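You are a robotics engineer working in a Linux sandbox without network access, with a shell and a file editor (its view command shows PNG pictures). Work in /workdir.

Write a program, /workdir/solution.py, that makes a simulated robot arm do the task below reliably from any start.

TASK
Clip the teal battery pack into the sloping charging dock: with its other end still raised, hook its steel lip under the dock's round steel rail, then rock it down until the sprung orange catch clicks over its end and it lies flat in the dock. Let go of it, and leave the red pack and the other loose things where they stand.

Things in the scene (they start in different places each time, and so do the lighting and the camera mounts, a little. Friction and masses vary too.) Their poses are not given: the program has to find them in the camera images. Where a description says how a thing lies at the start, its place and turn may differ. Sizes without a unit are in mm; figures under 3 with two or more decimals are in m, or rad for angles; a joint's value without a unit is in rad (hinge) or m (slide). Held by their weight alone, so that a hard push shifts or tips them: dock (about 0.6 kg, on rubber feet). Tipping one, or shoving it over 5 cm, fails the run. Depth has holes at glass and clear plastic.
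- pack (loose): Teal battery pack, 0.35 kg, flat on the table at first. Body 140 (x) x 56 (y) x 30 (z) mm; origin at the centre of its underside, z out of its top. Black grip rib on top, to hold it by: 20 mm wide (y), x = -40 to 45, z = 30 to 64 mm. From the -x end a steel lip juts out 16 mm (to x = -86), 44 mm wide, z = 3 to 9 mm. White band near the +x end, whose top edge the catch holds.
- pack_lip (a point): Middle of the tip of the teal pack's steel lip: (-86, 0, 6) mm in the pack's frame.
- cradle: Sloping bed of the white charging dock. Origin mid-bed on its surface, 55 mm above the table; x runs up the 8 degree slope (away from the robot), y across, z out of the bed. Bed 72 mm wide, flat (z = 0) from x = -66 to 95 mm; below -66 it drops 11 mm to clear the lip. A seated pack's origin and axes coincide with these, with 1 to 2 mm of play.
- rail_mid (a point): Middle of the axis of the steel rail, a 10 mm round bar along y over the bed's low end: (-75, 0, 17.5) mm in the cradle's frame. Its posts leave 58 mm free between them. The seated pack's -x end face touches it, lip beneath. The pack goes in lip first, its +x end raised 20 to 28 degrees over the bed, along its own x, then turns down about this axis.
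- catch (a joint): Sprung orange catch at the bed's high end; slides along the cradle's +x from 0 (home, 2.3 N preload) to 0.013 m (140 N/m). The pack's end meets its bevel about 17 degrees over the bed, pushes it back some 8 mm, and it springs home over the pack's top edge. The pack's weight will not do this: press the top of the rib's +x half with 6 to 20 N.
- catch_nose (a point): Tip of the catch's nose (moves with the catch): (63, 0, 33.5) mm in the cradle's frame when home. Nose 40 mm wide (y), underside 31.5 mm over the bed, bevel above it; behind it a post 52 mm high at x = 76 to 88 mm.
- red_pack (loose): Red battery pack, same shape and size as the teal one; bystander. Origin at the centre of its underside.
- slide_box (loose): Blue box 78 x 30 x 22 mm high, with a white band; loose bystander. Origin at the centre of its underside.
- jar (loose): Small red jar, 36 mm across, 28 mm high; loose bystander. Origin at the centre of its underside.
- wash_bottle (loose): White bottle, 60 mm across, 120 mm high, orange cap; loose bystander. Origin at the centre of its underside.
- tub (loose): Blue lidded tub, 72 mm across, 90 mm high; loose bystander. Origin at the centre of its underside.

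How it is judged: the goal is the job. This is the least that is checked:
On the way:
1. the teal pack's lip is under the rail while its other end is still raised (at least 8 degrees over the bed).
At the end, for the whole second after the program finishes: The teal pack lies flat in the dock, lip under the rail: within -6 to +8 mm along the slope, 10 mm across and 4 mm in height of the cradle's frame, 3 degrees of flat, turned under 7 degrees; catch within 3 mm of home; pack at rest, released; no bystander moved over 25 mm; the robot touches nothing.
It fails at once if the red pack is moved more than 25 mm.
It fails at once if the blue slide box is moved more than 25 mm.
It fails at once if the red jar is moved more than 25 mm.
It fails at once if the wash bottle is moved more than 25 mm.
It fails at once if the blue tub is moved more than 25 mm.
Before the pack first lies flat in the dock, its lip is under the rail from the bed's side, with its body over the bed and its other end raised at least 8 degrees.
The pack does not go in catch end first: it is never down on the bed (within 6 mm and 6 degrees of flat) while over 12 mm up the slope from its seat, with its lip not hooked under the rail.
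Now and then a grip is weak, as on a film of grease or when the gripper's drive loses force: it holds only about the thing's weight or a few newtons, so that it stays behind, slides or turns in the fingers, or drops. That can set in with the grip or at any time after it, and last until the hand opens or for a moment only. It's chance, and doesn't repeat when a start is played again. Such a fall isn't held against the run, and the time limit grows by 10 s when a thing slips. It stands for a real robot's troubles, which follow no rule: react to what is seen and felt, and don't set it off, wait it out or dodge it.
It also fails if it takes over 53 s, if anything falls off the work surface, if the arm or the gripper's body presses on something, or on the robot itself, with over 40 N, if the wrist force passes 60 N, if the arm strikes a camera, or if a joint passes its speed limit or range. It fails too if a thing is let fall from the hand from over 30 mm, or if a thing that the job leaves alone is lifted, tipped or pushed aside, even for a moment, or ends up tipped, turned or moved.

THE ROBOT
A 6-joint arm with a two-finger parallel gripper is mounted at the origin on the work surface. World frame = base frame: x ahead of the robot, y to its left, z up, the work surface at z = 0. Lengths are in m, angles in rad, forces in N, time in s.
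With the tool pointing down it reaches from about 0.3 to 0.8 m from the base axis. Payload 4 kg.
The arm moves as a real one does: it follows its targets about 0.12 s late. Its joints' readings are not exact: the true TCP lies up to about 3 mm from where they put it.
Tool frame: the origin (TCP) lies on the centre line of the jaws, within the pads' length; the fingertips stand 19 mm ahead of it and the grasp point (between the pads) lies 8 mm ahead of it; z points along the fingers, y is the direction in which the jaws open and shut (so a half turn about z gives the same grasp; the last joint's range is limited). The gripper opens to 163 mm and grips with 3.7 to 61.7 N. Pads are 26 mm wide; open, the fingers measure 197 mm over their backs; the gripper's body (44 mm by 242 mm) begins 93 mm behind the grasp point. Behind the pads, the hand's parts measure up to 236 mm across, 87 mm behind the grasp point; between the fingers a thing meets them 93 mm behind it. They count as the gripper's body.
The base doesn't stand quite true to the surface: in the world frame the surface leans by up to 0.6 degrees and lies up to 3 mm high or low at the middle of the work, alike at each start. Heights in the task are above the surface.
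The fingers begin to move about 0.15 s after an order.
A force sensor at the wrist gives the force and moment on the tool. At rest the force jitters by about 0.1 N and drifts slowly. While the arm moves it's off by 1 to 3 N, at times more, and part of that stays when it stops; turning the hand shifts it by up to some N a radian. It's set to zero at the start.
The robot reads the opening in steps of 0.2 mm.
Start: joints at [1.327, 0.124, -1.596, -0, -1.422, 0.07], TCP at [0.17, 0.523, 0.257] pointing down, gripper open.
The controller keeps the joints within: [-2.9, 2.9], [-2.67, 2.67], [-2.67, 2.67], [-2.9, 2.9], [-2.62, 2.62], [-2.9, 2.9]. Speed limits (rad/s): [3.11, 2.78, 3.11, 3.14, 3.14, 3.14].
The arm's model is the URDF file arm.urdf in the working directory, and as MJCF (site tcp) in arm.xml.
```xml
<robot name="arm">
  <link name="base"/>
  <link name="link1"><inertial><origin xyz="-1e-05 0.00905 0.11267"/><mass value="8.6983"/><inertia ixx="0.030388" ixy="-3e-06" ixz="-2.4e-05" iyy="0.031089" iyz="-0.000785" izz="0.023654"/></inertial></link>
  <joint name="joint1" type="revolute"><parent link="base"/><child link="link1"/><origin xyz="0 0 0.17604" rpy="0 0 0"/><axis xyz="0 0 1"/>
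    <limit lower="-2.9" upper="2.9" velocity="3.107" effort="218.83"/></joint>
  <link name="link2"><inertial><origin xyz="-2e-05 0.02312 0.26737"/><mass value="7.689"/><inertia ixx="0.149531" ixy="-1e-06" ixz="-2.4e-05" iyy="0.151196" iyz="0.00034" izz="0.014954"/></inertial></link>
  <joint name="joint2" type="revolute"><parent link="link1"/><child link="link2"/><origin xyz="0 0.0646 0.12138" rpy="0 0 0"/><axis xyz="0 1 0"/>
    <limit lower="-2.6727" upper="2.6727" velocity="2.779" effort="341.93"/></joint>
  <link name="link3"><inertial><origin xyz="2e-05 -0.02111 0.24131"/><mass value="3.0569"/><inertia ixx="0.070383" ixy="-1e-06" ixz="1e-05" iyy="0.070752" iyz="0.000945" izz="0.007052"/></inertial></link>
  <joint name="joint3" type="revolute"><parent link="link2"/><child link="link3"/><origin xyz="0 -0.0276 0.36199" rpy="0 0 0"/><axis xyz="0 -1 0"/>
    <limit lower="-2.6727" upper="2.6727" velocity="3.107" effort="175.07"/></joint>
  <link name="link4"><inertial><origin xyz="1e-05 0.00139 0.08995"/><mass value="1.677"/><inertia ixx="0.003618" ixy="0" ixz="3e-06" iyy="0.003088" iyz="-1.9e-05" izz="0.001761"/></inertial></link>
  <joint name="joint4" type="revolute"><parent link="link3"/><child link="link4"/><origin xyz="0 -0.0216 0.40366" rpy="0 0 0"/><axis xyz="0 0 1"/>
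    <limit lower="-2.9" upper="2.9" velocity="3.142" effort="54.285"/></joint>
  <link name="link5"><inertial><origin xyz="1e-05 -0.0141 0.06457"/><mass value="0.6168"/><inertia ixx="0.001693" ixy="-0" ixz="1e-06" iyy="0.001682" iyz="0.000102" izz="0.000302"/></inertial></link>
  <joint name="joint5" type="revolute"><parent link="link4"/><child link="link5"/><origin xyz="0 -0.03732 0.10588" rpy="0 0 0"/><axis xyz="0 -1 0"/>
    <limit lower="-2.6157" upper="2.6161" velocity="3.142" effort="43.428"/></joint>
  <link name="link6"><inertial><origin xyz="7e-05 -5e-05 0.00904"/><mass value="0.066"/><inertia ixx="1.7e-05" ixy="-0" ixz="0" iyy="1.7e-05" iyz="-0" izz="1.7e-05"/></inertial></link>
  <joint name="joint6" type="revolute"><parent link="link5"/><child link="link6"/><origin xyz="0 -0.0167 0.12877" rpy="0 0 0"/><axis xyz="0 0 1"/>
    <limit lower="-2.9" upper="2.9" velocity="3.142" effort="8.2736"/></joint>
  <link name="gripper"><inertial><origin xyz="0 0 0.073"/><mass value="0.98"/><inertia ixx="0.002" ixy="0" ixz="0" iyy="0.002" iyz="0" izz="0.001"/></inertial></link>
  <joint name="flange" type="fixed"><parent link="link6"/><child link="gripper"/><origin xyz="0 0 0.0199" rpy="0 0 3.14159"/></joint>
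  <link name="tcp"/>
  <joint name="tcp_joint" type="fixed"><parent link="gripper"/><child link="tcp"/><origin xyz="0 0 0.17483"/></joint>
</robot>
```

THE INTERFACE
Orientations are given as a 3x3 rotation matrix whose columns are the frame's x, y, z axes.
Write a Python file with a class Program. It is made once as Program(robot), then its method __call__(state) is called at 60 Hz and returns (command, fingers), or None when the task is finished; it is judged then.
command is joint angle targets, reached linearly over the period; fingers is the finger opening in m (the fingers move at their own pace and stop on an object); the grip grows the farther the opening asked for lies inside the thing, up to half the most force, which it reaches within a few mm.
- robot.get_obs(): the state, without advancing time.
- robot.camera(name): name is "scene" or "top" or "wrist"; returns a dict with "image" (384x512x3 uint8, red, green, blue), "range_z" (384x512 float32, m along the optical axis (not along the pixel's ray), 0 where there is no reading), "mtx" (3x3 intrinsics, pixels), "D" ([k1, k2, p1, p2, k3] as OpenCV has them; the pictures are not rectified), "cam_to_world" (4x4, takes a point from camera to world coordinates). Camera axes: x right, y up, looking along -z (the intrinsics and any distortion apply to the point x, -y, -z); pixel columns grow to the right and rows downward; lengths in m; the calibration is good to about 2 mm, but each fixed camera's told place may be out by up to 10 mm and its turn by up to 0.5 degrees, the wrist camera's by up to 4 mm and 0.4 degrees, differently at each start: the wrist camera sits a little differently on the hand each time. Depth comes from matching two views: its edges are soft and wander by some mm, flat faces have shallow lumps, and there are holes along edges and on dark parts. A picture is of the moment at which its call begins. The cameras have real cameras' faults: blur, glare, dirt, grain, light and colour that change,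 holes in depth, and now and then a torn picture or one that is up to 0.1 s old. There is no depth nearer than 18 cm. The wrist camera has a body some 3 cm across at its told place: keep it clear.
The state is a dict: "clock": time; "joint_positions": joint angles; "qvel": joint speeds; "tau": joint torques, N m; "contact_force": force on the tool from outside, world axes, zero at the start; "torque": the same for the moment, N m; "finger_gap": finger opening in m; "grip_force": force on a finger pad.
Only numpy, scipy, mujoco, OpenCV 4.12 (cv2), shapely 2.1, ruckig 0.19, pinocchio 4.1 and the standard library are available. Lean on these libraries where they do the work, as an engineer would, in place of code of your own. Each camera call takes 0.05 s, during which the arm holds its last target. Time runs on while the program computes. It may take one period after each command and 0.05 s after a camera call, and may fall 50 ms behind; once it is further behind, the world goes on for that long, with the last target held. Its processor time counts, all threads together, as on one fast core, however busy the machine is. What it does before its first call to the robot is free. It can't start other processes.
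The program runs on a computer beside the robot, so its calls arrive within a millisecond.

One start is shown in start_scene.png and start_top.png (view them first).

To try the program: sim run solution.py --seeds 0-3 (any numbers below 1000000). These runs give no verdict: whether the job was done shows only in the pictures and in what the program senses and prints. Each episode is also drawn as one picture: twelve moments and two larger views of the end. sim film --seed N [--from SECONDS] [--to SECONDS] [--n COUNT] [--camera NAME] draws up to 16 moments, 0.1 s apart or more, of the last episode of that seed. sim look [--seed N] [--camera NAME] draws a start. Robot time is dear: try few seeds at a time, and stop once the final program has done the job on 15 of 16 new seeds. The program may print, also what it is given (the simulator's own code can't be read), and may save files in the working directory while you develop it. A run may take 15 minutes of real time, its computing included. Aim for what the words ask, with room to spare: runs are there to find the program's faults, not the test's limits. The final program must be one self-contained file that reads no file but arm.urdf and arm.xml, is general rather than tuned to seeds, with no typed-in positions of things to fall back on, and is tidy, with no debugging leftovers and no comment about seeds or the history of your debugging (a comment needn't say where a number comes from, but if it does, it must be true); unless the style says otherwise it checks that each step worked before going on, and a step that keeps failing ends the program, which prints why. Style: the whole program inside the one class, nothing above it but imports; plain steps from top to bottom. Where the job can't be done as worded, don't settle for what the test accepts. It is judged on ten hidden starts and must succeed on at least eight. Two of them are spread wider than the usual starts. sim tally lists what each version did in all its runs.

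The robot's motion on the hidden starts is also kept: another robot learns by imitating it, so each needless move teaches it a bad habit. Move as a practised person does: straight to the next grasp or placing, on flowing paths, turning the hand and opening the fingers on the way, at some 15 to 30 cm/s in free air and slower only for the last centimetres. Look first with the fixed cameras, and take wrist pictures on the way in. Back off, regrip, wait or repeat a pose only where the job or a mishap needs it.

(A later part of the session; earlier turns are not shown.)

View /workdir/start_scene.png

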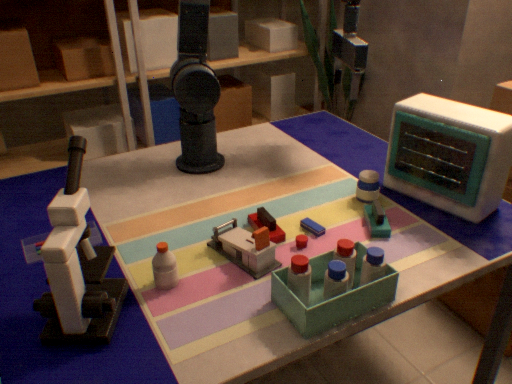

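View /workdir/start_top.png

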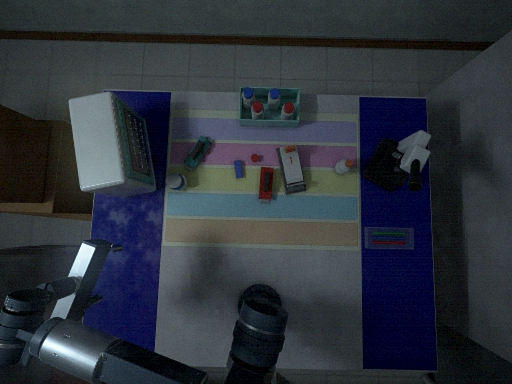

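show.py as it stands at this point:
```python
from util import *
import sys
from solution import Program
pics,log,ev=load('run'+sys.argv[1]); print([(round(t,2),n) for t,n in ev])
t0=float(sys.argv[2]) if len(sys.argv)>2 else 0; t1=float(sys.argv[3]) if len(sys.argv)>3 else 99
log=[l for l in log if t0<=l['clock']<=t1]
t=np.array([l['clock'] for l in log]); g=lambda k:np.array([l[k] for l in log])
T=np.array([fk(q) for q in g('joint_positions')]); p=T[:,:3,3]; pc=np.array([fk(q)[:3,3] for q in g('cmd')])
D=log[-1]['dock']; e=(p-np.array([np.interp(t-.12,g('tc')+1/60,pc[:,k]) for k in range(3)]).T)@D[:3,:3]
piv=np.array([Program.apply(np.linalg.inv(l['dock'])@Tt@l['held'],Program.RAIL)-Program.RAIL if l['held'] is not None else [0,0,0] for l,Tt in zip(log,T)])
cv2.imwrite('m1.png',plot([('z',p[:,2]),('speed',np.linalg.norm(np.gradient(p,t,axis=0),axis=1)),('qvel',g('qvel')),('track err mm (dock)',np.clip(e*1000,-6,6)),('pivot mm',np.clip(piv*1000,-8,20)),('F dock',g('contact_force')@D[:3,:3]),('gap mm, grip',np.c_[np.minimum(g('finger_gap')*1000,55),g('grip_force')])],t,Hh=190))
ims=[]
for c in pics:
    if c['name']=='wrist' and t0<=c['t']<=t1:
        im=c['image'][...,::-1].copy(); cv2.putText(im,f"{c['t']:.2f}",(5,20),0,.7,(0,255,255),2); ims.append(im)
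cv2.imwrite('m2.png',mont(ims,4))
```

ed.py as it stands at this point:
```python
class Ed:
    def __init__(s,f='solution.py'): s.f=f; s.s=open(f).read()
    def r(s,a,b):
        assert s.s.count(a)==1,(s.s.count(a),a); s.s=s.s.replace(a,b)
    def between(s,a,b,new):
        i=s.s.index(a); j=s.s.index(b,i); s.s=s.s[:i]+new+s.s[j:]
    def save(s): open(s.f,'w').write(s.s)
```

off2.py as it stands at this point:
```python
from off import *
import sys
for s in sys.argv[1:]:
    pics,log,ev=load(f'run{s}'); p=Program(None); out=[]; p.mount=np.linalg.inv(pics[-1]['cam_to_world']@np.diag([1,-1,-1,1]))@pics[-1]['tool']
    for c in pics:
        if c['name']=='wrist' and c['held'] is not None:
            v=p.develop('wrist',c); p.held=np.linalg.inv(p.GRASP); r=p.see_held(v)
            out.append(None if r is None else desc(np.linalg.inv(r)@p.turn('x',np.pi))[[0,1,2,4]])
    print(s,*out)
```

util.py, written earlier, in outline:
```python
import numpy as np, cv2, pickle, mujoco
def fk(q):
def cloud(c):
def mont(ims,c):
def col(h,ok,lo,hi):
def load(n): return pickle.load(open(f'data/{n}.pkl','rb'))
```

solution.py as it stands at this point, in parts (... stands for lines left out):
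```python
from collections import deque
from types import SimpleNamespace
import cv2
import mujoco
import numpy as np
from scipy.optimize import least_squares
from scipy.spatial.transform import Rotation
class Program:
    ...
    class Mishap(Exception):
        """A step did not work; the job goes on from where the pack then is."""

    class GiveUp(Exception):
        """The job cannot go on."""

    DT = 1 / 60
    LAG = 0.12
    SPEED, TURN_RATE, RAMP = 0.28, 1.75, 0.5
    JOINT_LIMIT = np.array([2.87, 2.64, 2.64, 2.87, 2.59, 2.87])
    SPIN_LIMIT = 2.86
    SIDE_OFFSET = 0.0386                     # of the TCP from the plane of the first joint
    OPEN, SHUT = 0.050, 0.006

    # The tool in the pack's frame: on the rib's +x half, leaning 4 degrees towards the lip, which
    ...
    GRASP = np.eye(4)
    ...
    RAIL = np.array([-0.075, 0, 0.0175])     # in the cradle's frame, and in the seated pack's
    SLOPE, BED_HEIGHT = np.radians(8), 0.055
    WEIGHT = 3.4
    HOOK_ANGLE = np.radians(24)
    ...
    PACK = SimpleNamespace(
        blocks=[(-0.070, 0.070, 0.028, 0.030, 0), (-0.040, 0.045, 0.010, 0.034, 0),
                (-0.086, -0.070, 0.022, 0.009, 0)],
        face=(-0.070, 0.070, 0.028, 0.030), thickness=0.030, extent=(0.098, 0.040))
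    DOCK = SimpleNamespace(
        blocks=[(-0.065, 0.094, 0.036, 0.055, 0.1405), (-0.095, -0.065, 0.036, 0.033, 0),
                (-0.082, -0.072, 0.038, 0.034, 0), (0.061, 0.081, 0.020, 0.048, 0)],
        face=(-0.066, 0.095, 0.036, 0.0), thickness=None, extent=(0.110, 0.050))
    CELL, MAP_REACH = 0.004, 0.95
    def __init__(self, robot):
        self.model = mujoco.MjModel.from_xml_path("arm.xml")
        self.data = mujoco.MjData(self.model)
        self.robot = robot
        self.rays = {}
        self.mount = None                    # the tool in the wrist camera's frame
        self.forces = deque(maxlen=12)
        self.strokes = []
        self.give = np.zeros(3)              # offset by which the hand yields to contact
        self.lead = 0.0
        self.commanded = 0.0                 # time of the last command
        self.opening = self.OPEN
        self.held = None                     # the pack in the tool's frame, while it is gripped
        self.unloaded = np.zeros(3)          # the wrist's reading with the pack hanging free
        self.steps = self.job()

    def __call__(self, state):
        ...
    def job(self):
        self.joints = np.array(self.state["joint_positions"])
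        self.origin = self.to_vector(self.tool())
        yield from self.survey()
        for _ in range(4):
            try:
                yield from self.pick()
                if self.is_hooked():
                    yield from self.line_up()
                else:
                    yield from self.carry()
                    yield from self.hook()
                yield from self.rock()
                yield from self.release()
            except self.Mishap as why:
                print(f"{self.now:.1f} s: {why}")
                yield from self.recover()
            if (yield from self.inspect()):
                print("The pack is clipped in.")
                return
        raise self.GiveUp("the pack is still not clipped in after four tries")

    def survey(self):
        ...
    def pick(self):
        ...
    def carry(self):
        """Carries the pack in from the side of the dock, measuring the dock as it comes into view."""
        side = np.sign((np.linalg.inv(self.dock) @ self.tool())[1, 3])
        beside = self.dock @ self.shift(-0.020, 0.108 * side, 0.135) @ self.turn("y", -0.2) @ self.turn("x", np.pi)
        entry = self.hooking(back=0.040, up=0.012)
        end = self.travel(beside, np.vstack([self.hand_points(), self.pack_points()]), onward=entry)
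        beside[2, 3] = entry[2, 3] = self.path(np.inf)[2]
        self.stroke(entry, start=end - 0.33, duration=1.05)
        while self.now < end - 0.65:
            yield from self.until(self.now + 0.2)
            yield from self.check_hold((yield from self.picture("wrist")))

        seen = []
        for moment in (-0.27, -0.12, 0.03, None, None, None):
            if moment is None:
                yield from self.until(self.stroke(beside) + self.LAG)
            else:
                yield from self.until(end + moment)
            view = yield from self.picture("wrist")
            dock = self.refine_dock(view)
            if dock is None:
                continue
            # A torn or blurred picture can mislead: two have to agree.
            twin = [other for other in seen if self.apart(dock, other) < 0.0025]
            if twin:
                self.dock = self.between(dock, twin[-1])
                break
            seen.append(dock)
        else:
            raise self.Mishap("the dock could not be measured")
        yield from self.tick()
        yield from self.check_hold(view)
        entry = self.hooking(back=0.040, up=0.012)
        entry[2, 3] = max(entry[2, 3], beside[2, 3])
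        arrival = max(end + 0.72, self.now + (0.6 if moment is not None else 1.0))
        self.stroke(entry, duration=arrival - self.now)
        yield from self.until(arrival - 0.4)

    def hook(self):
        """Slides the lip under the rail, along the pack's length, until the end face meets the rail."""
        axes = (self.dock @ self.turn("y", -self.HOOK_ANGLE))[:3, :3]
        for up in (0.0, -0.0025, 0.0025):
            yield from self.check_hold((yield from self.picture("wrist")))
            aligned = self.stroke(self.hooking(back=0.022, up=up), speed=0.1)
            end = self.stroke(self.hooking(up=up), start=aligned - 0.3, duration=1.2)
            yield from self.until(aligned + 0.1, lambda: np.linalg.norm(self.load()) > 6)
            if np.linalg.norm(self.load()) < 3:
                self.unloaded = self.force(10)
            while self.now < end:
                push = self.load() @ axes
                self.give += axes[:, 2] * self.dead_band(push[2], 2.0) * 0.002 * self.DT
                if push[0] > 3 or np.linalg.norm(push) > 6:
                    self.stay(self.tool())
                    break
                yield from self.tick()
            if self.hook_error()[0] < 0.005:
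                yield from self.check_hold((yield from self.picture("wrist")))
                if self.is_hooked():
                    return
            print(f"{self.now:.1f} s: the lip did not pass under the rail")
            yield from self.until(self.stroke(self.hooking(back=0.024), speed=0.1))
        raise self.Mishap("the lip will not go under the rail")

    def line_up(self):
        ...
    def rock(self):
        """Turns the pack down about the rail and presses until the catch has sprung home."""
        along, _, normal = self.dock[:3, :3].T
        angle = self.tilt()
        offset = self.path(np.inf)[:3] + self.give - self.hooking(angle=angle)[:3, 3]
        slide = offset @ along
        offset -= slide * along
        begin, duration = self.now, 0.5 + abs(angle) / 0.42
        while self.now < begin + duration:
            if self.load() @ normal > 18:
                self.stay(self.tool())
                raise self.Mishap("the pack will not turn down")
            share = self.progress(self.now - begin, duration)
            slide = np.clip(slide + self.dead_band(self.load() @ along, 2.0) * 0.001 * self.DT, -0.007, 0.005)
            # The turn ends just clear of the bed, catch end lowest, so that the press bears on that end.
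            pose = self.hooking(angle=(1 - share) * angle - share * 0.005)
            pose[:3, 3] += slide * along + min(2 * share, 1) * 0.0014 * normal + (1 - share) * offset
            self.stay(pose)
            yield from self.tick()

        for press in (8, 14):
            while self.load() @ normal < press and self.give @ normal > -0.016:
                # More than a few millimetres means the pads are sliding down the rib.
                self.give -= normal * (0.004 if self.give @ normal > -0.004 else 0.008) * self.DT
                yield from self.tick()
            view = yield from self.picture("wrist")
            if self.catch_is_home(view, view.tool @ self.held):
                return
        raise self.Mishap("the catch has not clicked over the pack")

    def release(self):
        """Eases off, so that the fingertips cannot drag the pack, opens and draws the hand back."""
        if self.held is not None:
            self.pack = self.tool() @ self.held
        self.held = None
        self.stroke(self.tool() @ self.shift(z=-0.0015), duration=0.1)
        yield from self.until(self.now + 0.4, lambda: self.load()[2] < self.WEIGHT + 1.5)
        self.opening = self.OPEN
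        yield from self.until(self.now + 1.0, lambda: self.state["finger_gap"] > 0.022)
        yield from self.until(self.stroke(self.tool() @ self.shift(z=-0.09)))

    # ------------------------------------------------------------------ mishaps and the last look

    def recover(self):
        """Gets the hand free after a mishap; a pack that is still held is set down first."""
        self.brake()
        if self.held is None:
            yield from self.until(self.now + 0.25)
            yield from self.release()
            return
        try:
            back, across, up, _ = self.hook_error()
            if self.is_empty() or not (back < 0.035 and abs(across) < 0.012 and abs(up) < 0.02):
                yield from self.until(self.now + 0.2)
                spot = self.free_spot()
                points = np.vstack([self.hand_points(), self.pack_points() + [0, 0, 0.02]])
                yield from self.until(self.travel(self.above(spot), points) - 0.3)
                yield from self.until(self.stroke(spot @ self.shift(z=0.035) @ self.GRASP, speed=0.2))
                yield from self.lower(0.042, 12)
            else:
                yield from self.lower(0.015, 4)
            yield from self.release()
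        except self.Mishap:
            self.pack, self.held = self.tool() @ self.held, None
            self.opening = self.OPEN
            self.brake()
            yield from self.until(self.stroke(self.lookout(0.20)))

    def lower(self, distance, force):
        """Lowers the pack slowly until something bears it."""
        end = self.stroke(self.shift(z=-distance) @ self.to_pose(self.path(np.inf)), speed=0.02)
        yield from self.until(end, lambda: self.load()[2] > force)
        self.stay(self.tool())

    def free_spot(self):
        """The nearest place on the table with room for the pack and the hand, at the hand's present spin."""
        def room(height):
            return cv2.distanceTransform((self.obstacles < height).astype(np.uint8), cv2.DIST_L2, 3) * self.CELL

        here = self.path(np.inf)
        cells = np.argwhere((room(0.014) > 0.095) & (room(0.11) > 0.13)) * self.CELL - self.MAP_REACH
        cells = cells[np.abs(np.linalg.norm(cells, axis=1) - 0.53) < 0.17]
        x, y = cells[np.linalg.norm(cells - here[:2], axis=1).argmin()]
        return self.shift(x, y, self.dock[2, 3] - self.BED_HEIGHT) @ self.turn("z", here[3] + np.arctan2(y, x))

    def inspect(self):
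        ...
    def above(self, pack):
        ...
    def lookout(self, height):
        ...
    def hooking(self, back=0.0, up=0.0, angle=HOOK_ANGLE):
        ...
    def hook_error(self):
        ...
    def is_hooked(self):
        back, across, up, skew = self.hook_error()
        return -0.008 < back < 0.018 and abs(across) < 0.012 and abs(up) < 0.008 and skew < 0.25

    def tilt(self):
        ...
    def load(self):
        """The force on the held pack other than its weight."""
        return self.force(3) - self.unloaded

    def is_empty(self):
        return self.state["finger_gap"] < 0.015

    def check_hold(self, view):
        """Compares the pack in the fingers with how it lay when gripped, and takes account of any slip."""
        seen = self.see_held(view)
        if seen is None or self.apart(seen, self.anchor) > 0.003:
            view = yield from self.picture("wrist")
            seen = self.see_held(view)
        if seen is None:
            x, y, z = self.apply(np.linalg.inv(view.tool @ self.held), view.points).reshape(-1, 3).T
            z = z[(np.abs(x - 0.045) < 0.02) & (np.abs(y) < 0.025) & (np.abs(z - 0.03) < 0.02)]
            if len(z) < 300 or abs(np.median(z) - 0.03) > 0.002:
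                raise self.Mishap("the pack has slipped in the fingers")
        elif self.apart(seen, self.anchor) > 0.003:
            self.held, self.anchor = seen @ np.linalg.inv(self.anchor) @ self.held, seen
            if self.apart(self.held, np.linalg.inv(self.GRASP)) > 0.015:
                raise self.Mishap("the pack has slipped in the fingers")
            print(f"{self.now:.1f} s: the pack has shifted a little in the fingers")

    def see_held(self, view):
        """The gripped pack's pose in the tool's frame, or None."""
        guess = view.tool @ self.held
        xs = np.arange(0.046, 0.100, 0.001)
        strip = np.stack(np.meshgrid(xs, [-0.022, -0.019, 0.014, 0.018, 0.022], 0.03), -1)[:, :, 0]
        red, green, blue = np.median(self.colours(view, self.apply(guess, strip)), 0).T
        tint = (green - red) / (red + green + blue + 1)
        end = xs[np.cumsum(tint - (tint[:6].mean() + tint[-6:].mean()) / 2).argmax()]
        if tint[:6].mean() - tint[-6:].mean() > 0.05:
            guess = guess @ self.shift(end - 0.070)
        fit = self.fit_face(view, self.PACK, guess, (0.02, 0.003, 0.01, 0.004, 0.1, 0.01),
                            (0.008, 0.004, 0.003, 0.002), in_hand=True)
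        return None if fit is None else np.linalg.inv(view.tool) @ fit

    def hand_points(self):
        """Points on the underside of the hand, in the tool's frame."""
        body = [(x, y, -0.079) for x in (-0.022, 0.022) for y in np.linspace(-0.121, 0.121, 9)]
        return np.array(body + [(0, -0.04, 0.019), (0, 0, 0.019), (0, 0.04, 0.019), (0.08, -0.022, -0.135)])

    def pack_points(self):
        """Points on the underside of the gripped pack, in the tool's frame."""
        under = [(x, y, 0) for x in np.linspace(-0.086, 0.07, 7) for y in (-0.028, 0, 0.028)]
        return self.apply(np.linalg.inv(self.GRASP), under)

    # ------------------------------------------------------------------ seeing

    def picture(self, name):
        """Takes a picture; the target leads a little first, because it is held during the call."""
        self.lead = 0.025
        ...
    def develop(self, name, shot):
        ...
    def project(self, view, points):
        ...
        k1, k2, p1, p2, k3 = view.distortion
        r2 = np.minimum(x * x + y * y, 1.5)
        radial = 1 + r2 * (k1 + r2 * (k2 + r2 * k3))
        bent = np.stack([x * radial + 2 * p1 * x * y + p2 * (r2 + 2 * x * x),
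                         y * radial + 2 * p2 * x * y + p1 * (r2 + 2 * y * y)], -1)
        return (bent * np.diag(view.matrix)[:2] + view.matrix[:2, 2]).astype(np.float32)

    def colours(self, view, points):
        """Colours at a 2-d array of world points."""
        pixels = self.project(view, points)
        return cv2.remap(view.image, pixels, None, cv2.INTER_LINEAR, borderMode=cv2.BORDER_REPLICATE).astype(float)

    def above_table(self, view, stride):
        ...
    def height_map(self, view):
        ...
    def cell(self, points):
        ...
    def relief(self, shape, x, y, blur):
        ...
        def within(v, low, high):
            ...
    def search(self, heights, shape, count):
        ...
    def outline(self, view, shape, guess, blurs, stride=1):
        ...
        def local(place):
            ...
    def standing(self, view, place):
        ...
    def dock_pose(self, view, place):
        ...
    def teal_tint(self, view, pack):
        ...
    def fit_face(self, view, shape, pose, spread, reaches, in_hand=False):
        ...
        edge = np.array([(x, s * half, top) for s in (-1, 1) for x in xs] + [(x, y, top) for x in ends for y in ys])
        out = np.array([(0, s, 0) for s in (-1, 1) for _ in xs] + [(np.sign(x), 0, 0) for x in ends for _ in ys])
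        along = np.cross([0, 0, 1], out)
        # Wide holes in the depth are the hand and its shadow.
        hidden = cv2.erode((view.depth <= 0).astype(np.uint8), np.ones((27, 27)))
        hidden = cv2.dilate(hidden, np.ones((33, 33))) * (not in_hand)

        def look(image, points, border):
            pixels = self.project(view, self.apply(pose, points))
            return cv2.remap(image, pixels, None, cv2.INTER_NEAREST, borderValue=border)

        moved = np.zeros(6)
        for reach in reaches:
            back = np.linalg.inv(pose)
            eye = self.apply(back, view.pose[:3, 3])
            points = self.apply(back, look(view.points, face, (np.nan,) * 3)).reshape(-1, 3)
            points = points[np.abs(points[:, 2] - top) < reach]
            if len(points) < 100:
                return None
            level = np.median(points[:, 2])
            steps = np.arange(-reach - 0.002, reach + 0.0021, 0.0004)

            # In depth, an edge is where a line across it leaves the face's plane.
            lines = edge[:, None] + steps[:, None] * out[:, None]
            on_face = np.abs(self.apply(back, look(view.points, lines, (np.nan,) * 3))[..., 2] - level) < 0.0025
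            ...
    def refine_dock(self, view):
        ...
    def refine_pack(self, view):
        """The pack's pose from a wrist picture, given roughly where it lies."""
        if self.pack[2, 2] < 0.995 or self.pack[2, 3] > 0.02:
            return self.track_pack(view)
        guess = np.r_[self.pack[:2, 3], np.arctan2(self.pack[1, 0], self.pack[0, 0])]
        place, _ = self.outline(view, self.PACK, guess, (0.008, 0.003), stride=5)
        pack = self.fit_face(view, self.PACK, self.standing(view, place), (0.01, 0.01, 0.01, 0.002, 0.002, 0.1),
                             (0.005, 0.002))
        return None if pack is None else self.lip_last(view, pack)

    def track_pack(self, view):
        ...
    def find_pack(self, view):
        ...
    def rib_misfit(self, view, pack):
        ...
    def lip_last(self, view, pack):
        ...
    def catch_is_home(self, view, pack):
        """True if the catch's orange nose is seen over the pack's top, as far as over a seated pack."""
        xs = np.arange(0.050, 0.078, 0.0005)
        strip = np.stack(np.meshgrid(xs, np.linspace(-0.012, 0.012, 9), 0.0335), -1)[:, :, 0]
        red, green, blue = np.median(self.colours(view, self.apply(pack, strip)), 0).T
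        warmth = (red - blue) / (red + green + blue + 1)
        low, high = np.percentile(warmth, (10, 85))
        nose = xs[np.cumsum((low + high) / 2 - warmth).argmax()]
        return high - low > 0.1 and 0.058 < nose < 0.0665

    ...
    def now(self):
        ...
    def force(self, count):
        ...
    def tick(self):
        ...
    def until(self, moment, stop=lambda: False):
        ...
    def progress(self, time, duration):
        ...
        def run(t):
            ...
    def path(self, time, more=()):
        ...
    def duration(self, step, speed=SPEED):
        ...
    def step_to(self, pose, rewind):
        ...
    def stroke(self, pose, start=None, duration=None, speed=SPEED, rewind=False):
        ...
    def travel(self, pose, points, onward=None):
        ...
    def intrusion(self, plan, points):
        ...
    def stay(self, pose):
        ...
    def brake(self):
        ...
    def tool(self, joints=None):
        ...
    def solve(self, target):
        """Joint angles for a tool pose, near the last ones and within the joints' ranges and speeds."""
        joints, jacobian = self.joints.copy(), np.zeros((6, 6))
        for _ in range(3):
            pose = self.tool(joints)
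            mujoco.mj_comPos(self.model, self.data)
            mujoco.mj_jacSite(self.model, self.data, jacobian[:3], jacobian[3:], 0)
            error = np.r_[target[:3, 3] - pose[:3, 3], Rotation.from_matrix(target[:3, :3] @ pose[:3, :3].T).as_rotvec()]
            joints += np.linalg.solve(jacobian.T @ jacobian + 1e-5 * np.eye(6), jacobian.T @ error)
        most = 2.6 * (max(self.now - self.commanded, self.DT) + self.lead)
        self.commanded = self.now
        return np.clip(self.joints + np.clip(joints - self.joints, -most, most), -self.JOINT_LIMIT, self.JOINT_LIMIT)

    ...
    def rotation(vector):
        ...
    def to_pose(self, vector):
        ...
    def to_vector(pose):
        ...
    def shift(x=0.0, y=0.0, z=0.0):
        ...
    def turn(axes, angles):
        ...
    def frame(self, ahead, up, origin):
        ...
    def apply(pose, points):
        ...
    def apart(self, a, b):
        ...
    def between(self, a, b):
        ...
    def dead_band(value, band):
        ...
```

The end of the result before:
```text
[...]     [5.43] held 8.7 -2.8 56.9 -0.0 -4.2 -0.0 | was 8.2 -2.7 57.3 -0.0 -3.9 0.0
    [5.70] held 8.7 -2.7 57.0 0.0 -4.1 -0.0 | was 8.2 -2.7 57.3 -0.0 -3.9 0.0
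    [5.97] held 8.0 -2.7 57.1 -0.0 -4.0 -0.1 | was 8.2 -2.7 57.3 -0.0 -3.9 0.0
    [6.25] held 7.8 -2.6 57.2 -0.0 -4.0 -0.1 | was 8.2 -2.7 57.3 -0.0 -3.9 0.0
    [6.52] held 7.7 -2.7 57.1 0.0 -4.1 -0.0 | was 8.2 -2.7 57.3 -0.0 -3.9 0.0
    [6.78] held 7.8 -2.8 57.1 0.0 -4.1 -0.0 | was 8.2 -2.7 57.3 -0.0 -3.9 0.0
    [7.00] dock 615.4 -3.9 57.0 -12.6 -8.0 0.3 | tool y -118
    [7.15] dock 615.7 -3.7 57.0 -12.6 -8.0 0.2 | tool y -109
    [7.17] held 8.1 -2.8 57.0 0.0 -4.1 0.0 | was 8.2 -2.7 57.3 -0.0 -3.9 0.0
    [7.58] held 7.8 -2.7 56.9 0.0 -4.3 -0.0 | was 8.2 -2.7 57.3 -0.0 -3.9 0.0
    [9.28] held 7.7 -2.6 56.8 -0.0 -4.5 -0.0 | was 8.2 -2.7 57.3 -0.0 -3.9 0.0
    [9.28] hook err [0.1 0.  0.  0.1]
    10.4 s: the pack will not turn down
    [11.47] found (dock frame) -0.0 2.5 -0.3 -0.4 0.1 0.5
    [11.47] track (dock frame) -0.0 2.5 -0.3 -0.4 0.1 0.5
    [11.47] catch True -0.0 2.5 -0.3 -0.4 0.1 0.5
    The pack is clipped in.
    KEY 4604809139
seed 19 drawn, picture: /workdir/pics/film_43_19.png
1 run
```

```bash
cd /workdir; python3 show.py 20 4.5 15; python3 - <<'E'
from ed import Ed
e=Ed()
e.r("0.28, 1.75, 0.5","0.28, 1.6, 0.5")
e.r('''        most = 2.6 * (max(self.now - self.commanded, self.DT) + self.lead)
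        self.commanded = self.now
''','''        most = 2.4 * max(self.now + self.lead - self.commanded, self.DT)
        self.commanded = self.now + self.lead
''')
e.r("# time of the last command","# the moment for which the last target was set")
e.r("0.058 < nose","0.0572 < nose")
e.between("    def check_hold(self, view):","    def hand_points",'''    def check_hold(self, view):
        """Compares the pack in the fingers with how it lay when gripped, and takes account of any slip."""
        last = None
        for again in (False, True, True):
            if again:
                view = yield from self.picture("wrist")
            seen = self.see_held(view)
            if seen is None:
                continue
            if self.apart(seen, self.anchor) < 0.003:
                return
            if last is not None and self.apart(seen, last) < 0.003:
                self.held, self.anchor = seen @ np.linalg.inv(self.anchor) @ self.held, seen
                if self.apart(self.held, np.linalg.inv(self.GRASP)) > 0.013:
                    break
                print(f"{self.now:.1f} s: the pack has shifted a little in the fingers")
                return
            last = seen
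        else:
            # Where its edges do not show, the top face at its old height is proof enough.
            x, y, z = self.apply(np.linalg.inv(view.tool @ self.held), view.points[::2, ::2]).reshape(-1, 3).T
            z = z[(np.abs(x - 0.045) < 0.02) & (np.abs(y) < 0.025) & (np.abs(z - 0.03) < 0.02)]
            if last is None and len(z) > 100 and abs(np.median(z) - 0.03) < 0.002:
                return
        raise self.Mishap("the pack has slipped in the fingers")

    def see_held(self, view):
        """The gripped pack's pose in the tool's frame, or None."""
        guess = view.tool @ self.held
        xs = np.arange(0.048, 0.100, 0.001)
        strip = np.stack(np.meshgrid(xs, np.linspace(-0.02, 0.02, 9), 0.03), -1)[:, :, 0]
        heights = self.apply(np.linalg.inv(guess), self.sample(view, view.points, self.apply(guess, strip)))[..., 2]
        end = xs[np.cumsum(0.5 - np.mean(heights < 0.015, 0)).argmax()]
        for slid in (end - 0.070, 0.0):
            fit = self.fit_face(view, self.PACK, guess @ self.shift(slid), (0.02, 0.003, 0.01, 0.004, 0.1, 0.01),
                                (0.008, 0.004, 0.003, 0.002), in_hand=True)
            if fit is not None:
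                return np.linalg.inv(view.tool) @ fit
        return None

''')
e.between("        def look(image, points, border):","        moved = np.zeros(6)",'''        def look(image, points, outside=np.nan):
            return self.sample(view, image, self.apply(pose, points), outside)

''')
e.r("look(view.points, face, (np.nan,) * 3)","look(view.points, face)"); e.r("look(view.points, lines, (np.nan,) * 3)","look(view.points, lines)")
e.r('''    def colours(self''','''    def sample(self, view, image, points, outside=np.nan):
        """Values of a per-pixel array where a 2-d array of world points shows."""
        return cv2.remap(image, self.project(view, points), None, cv2.INTER_NEAREST, borderValue=(outside,) * 3)

    def colours(self''')
e.save()
E
python3 off2.py 0 1 2 7 8 9 10 11 12 13 15 16 17 18 19 20 | sed 's/  */ /g' | cut -c1-330
```

View /workdir/m1.png

```text
[(0.33, 'pick'), (4.88, 'carry'), (7.56, 'hook'), (9.41, 'rock'), (12.91, 'release'), (14.22, 'inspect')]
0 [ 7.4 0.4 57.2 -4. ] [ 7.6 0.2 57.2 -4.1] [ 7.5 0.2 57.1 -4.2] [ 7.5 0.4 57.1 -4.2] [-11.6 0.5 55.3 -4.1]
1 [ 9.1 -3.6 56.6 -4.2] [ 9. -3.8 56.6 -4.1] [ 8.9 -3.8 56.7 -4.1] [ 8.5 -3.8 56.6 -4.1] [-10.8 -3.6 56.9 -3.9]
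2 [ 8.7 -0.2 57.4 -4.1] [ 8.9 -0.1 57.3 -4.2] [ 9. -0.2 57.1 -4.5] [ 8.8 -0.1 57. -4.5] [-9.4 -0.1 57.4 -4.4]
7 [ 5.8 -2. 57.4 -4.1] [ 5.5 -1.8 57.2 -4.4] [ 5.8 -1.8 57.3 -4.2] [ 5.9 -1.7 57.5 -4.1] [-21.3 -1.6 57.3 -3. ] [-13.8 -1.9 57.8 -3.7]
8 [ 8.3 -1.9 57.1 -4. ] [ 8.1 -1.9 57. -4.2] [ 8.2 -1.8 57.2 -4.1] [ 7.2 -1.9 57.2 -4. ] [-10.8 -1.7 57.8 -3. ]
9 [ 5.5 1. 57. -4. ] [ 6.1 0.9 56.9 -4. ] [ 6. 0.7 56.9 -4.1] [ 6.2 0.8 57.3 -3.7] [ 6.2 0.9 56.8 -4.3] [-12.2 1. 57.1 -4.2]
10 [ 9.2 -3.1 57. -4.3] [ 8.5 -3.3 56.7 -4.5] [ 7.6 -3.5 56.9 -4.2] [ 7.7 -3.4 56.9 -4.2] [ 7.6 -3.2 57. -4.1] [ 7.7 -3.4 57. -4.1] [ 7.5 -3.5 56.9 -4.3] [-14.1 -2.8 55.1 -1.2]
11 [ 8.6 0.6 57.3 -4.4] [ 8.1 0.6 57.4 -4.1] [ 7.5 0.6 57.6 -3.9] [ 7.5 0.5 57.6 -3.9] [-9.9 0.6 57.8 -4. ]
12 [ 8. -1. 57.1 -3.8] [ 9. -1. 56.7 -4.3] [ 9.2 -1. 56.8 -4.2] [ 9. -1.1 56.7 -4.3] [-10. -0.9 57. -4.2]
13 [ 7.8 1.2 57.3 -4.1] [ 7.9 1.3 57.3 -4. ] [ 7.9 1.2 57.2 -4.1] [ 8.2 1.2 58. -4.2] [ 8.1 1.1 57.6 -4.6] [ 8.5 1. 57.9 -4.2] [ 9. 1. 57.7 -4.5] [-10.6 1.2 57.7 -4.4]
15 [ 7.8 -2.8 57.6 -4. ] [ 7.4 -4.3 58. -4.2] [ 6.8 -4.7 58.3 -3.8] [ 7. -4.6 58.2 -4. ] [ 7. -4.6 58. -4.3] [-19.7 -4.2 58.4 -3.2] [-12.7 -4.2 58. -4.3]
16 [ 7.4 -0.4 57.7 -4.1] [ 8.7 -1.5 57.4 -4.3] [ 7.5 -1.6 57.4 -4.4] [ 8.7 -1.5 57.4 -4.4] None
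17 [ 8.4 -0.6 59.2 -4.1] [ 7.3 -0.7 59.3 -3.1] [ 7.3 -0.6 59.2 -3.2] [ 7. -0.6 59. -3.4] [ 4.3 -0.3 49.1 -4.5]
18 [ 7.1 -0.3 57.3 -4. ] [ 7.4 -0.3 57.6 -3.6] [ 7.3 -0.4 57.5 -3.7] [ 7.3 -0.4 57.3 -4. ] [ 8. -0.2 57.4 -3.9] [ 6.9 -0.2 57. -4.4] [ 7. -0.4 57.2 -4.1] [ 7.3 -0.3 57.4 -3.9] [ 7.3 -0.3 57.3 -3.9] [ 7.4 -0.3 57.3 -4.2] [ 7.2 -0.4 57.2 -4.1] [ 7.8 -0.3 57. -4.4] None None [ 6.7 -0.2 57.4 -4.1] [-11.1 -0.3 57.5 -3.5]
19 [ 7.3 -2.6 57.3 -4. ] [ 8.3 -2.6 57.4 -3.9] [ 8. -2.6 57.2 -4. ] [ 7.9 -2.6 57.2 -4.1] [ 7.2 -2.5 57.3 -4. ] [ 7.3 -2.5 57.4 -3.9] [ 7.2 -2.6 57.3 -4. ] [ 7.2 -2.7 57.3 -4. ] [ 7.1 -2.7 57.2 -4.1] [ 7.4 -2.7 57.3 -3.9] [ 7.1 -2.7 57.1 -4.2] [ 7. -2.6 57.1 -4.3]
20 [ 7.3 -0.7 57.9 -4.1] [ 7.3 -0.5 57.9 -4. ] [ 7.5 -0.6 58. -3.9] [ 7.3 -0.6 57.9 -4. ] [ 7.6 -0.5 58.1 -3.8] [ 8.3 -0.6 57.9 -4.1] [ 8. -0.4 57.8 -4.2] [ 7.9 -0.6 57.9 -4. ] [ 7.6 -0.5 57.7 -4.2] [ 7.5 -0.6 57.9 -4. ] [ 7.5 -0.5 58. -3.9] [ 7.7 -0.5 57.8 -4.2] [ 7.4 -0.6 57.9 -4. ] None
```

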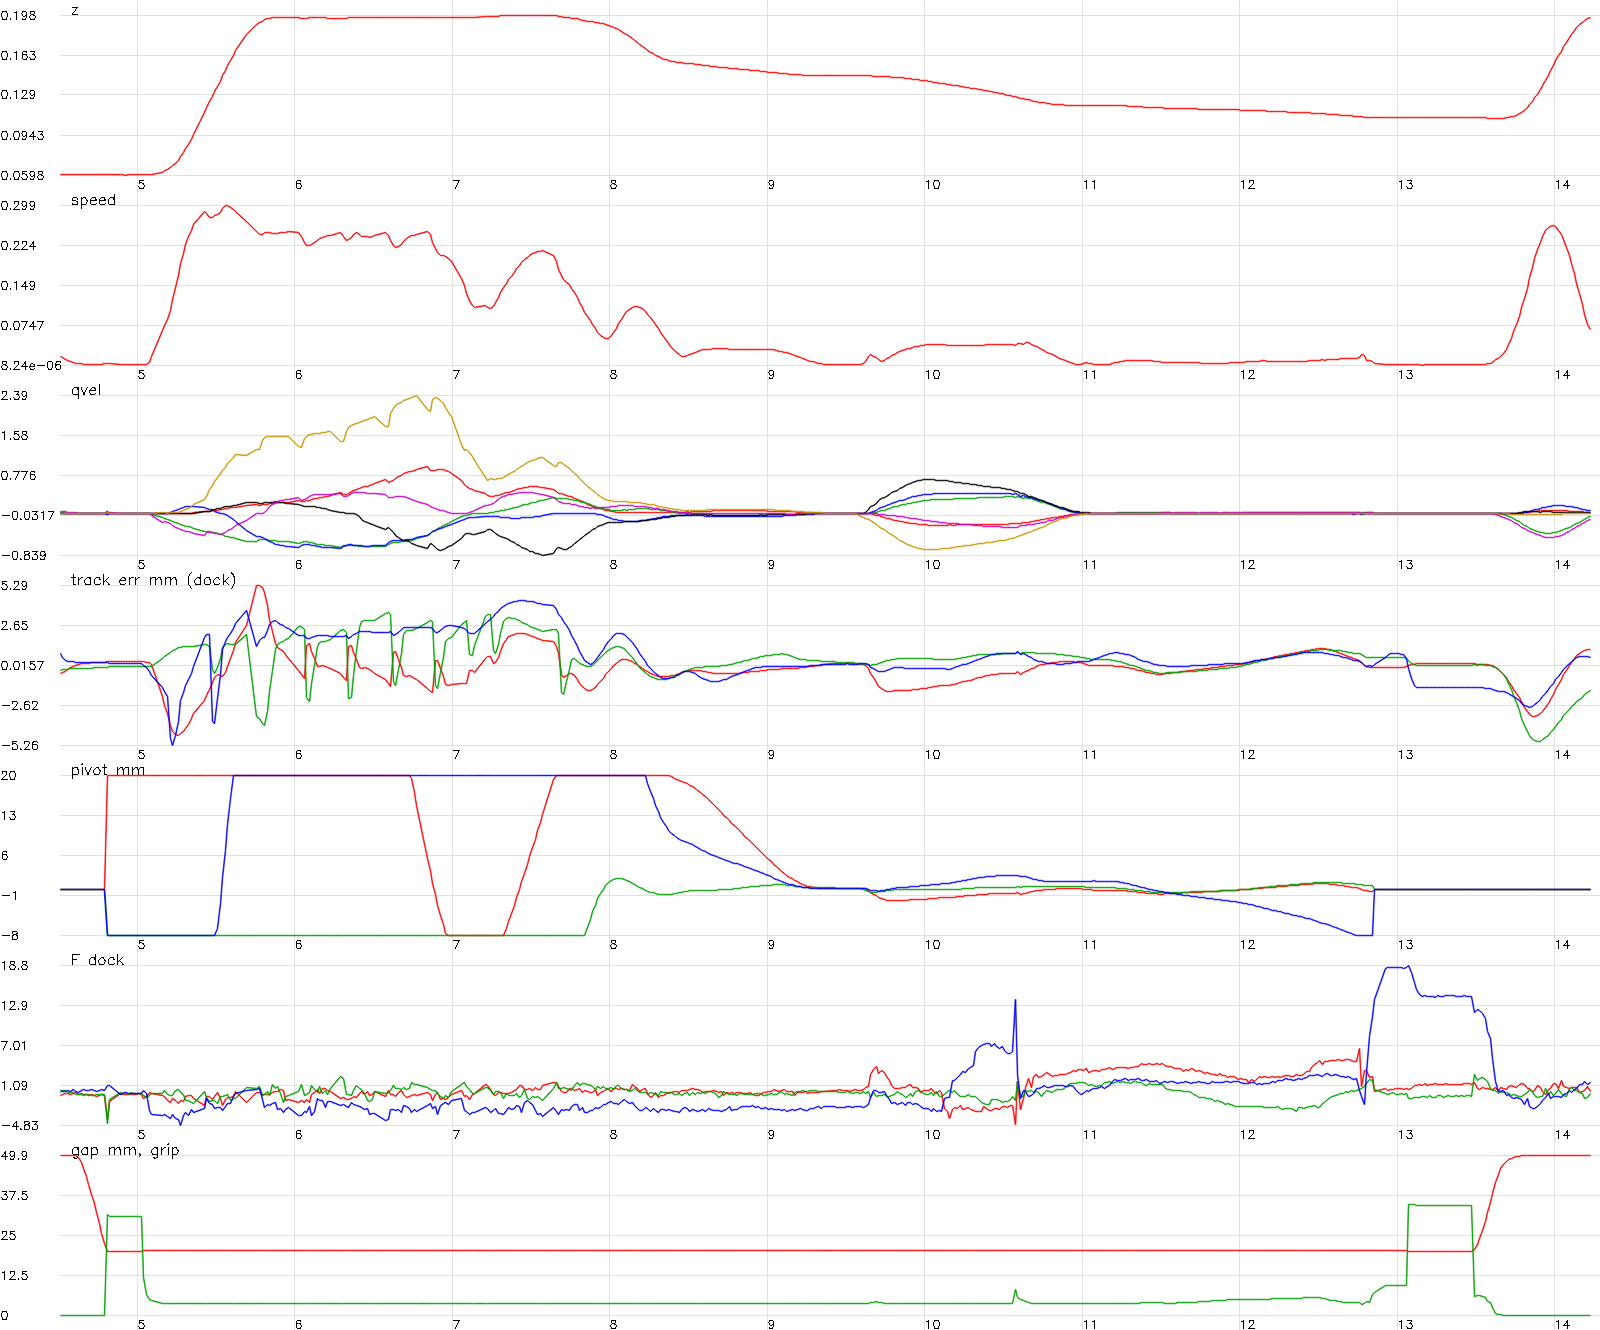

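```bash
cd /workdir; python3 - <<'E'
from ed import Ed
e=Ed()
e.between("    def release(self):","    # ------------------------------------------------------------------ mishaps",'''    def release(self):
        """Opens the fingers and draws the hand back along them."""
        if self.held is not None:
            self.pack = self.tool() @ self.held
        self.held = None
        self.opening = self.OPEN
        self.stroke(self.tool(), duration=0.25)
        yield from self.until(self.now + 1.0, lambda: self.state["finger_gap"] > 0.024)
        yield from self.until(self.stroke(self.tool() @ self.shift(z=-0.09)))

''')
e.r('''            if self.catch_is_home(view, view.tool @ self.held):
                return
        raise self.Mishap("the catch has not clicked over the pack")
''','''            if self.catch_is_home(view, view.tool @ self.held):
                break
        else:
            raise self.Mishap("the catch has not clicked over the pack")
        if self.hook_error()[2] < -0.004:
            yield from self.ease_off()
''')
e.r('''    def free_spot(self):''','''    def ease_off(self):
        """Takes the load off fingertips that rest on the pack: as they opened, they would drag it askew."""
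        self.stay(self.tool())
        end = self.stroke(self.tool() @ self.shift(z=-0.006), speed=0.01)
        yield from self.until(end, lambda: self.load()[2] < self.WEIGHT + 1.5)
        self.stay(self.tool())

    def free_spot(self):''')
e.between("        try:\n            back, across","        except self.Mishap:\n",'''        try:
            yield from self.until(self.now + 0.2)
            back, across, up, _ = self.hook_error()
            if back < 0.035 and abs(across) < 0.012 and abs(up) < 0.02:      # over the bed, which will bear it
                yield from self.lower(0.015, 4)
            else:
                spot = self.free_spot()
                points = np.vstack([self.hand_points(), self.pack_points() + [0, 0, 0.02]])
                yield from self.until(self.travel(self.above(spot), points) - 0.3)
                yield from self.until(self.stroke(spot @ self.shift(z=0.035) @ self.GRASP, speed=0.2))
                yield from self.lower(0.042, 12)
            yield from self.ease_off()
            yield from self.release()
''')
e.r("        except self.Mishap:\n","        except self.Mishap:                  # the fingers are empty: go and see where it fell\n")
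e.r("if back < 0.035 and abs(across)","if abs(back) < 0.035 and abs(across)")
e.r("            while self.now < end:\n                push = self.load() @ axes","            while self.now < end - 0.15:\n                push = self.load() @ axes")
e.r('''        while self.now < end - 0.65:
            yield from self.until(self.now + 0.2)
''','''        while self.now < end - 0.85:
            yield from self.until(self.now + 0.4)
''')
e.r("return None if pack is None else self.lip_last(view, pack)","return None if pack is None or self.teal_tint(view, pack) < -0.02 else self.lip_last(view, pack)")
e.r('''                print("The pack is clipped in.")
''','''                along, across, up = (np.linalg.inv(self.dock) @ self.pack)[:3, 3] * 1000
                print(f"Clipped in, catch home; off the seat by {along:.1f} mm along, {across:.1f} across, {up:.1f} up.")
''')
e.save()
E
cat > kin.py <<'E'
from util import *
from solution import Program
from types import SimpleNamespace as NS
import io,contextlib
rng=np.random.default_rng(1)
class K(Program):
    def survey(s):
        s.obstacles=np.zeros((475,475),np.float32); s.dock=s.D; s.pack=s.P
        g=np.stack(np.meshgrid(np.arange(-.11,.11,.002),np.arange(-.055,.055,.002),[0]),-1).reshape(-1,3)
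        s.obstacles[s.cell(s.apply(s.D,g))]=np.where(g[:,0]>.045,.12,.07); yield
    def picture(s,n): yield; return NS(tool=s.tool())
    def refine_pack(s,v): return s.P
    def refine_dock(s,v): return s.D
    def see_held(s,v): s.held=np.linalg.inv(s.GRASP); return s.held
    def catch_is_home(s,*a): return True
    def load(s): return np.array([0,0,9. if s.give[2]<-.001 else 0])
    def track_pack(s,v): return s.D
res=[]
for n in range(150):
    k=K(None)
    while True:
        r,a,r2,a2=rng.uniform(.44,.74),rng.uniform(-.8,.8),rng.uniform(.40,.74),rng.uniform(-.8,.8)
        d=np.array([r*np.cos(a),r*np.sin(a)]);p=np.array([r2*np.cos(a2),r2*np.sin(a2)])
        if np.linalg.norm(d-p)>.16: break
    yd,yp=rng.uniform(-.6,.6),rng.uniform(-np.pi,np.pi)
    k.D=k.shift(*d,.055)@k.turn('z',yd)@k.turn('y',-k.SLOPE); k.P=k.shift(*p,0)@k.turn('z',yp)
    q=np.array([1.327,.124,-1.596,0,-1.422,.07]); gap=.16; t=0; Q=[q]; err=0; rot=0
    with contextlib.redirect_stdout(io.StringIO()) as o:
      while t<50:
        out=k(dict(clock=t,joint_positions=q,contact_force=np.zeros(3),finger_gap=gap,grip_force=30*(gap<.021)))
        if out is None: break
        q=out[0].copy(); gap=max(.02,gap+np.clip(out[1]-gap,-.003,.003)); t+=1/60; Q.append(q)
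        T=k.to_pose(k.path(t)); F=fk(q); err=max(err,np.linalg.norm(T[:3,3]+k.give-F[:3,3])); rot=max(rot,np.linalg.norm(T[:3,:3]-F[:3,:3])/1.41)
    Q=np.array(Q); v=abs(np.diff(Q,axis=0)).max(0)*60
    res.append((t,err,rot,v.max()))
    if err>.002 or rot>.03 or 'Clipped' not in o.getvalue() or o.getvalue().count('\n')>1: print(n,f'dock r{r:.2f} a{a:.2f} yaw{yd:.2f} pack r{r2:.2f} a{a2:.2f} yaw{yp:.2f} err {err:.4f} rot {rot:.3f}',abs(Q).max(0).round(2),v.round(1),o.getvalue()[:60].strip())
print(np.percentile(res,[0,50,90,100],axis=0))
E
OMP_NUM_THREADS=1 python3 kin.py
```

```text
26 dock r0.45 a-0.50 yaw-0.41 pack r0.63 a0.11 yaw2.84 err 0.0128 rot 0.016 [1.33 1.03 2.64 0.22 1.42 2.69] [0.7 1.  0.7 0.7 1.  2.3] 8.4 s: the lip did not pass under the rail
10.1 s: the lip d
73 dock r0.45 a0.52 yaw0.26 pack r0.72 a0.64 yaw1.10 err 0.0232 rot 0.030 [1.33 0.93 2.64 0.56 1.42 0.96] [0.5 1.1 1.1 0.5 1.  1.5] 6.8 s: the lip did not pass under the rail
8.5 s: the lip di
97 dock r0.45 a0.59 yaw0.35 pack r0.51 a-0.29 yaw-1.14 err 0.0255 rot 0.033 [1.33 0.94 2.64 0.53 1.42 0.99] [0.7 0.9 0.6 0.8 1.  1.2] 8.1 s: the lip did not pass under the rail
9.8 s: the lip di
112 dock r0.44 a-0.04 yaw0.00 pack r0.60 a0.62 yaw-2.66 err 0.0383 rot 0.049 [1.33 1.08 2.64 0.22 1.42 2.87] [0.6 1.1 0.6 0.7 1.  2.3] 8.1 s: the lip did not pass under the rail
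9.8 s: the lip di
123 dock r0.45 a0.43 yaw0.10 pack r0.48 a-0.27 yaw3.13 err 0.0129 rot 0.017 [1.33 0.88 2.64 0.62 1.42 2.87] [0.8 0.9 0.6 0.8 0.9 1.9] 8.6 s: the lip did not pass under the rail
10.2 s: the lip d
140 dock r0.46 a-0.21 yaw-0.21 pack r0.69 a-0.32 yaw0.67 err 0.0133 rot 0.017 [1.33 1.   2.64 0.18 1.42 0.97] [0.7 1.1 1.1 0.5 1.  0.9] 8.5 s: the lip did not pass under the rail
10.1 s: the lip d
[[ 8.75    0.      0.      0.7129]
 [10.7917  0.      0.      1.5566]
 [12.1333  0.      0.0101  2.2299]
 [14.7167  0.0383  0.0488  2.4   ]]
```

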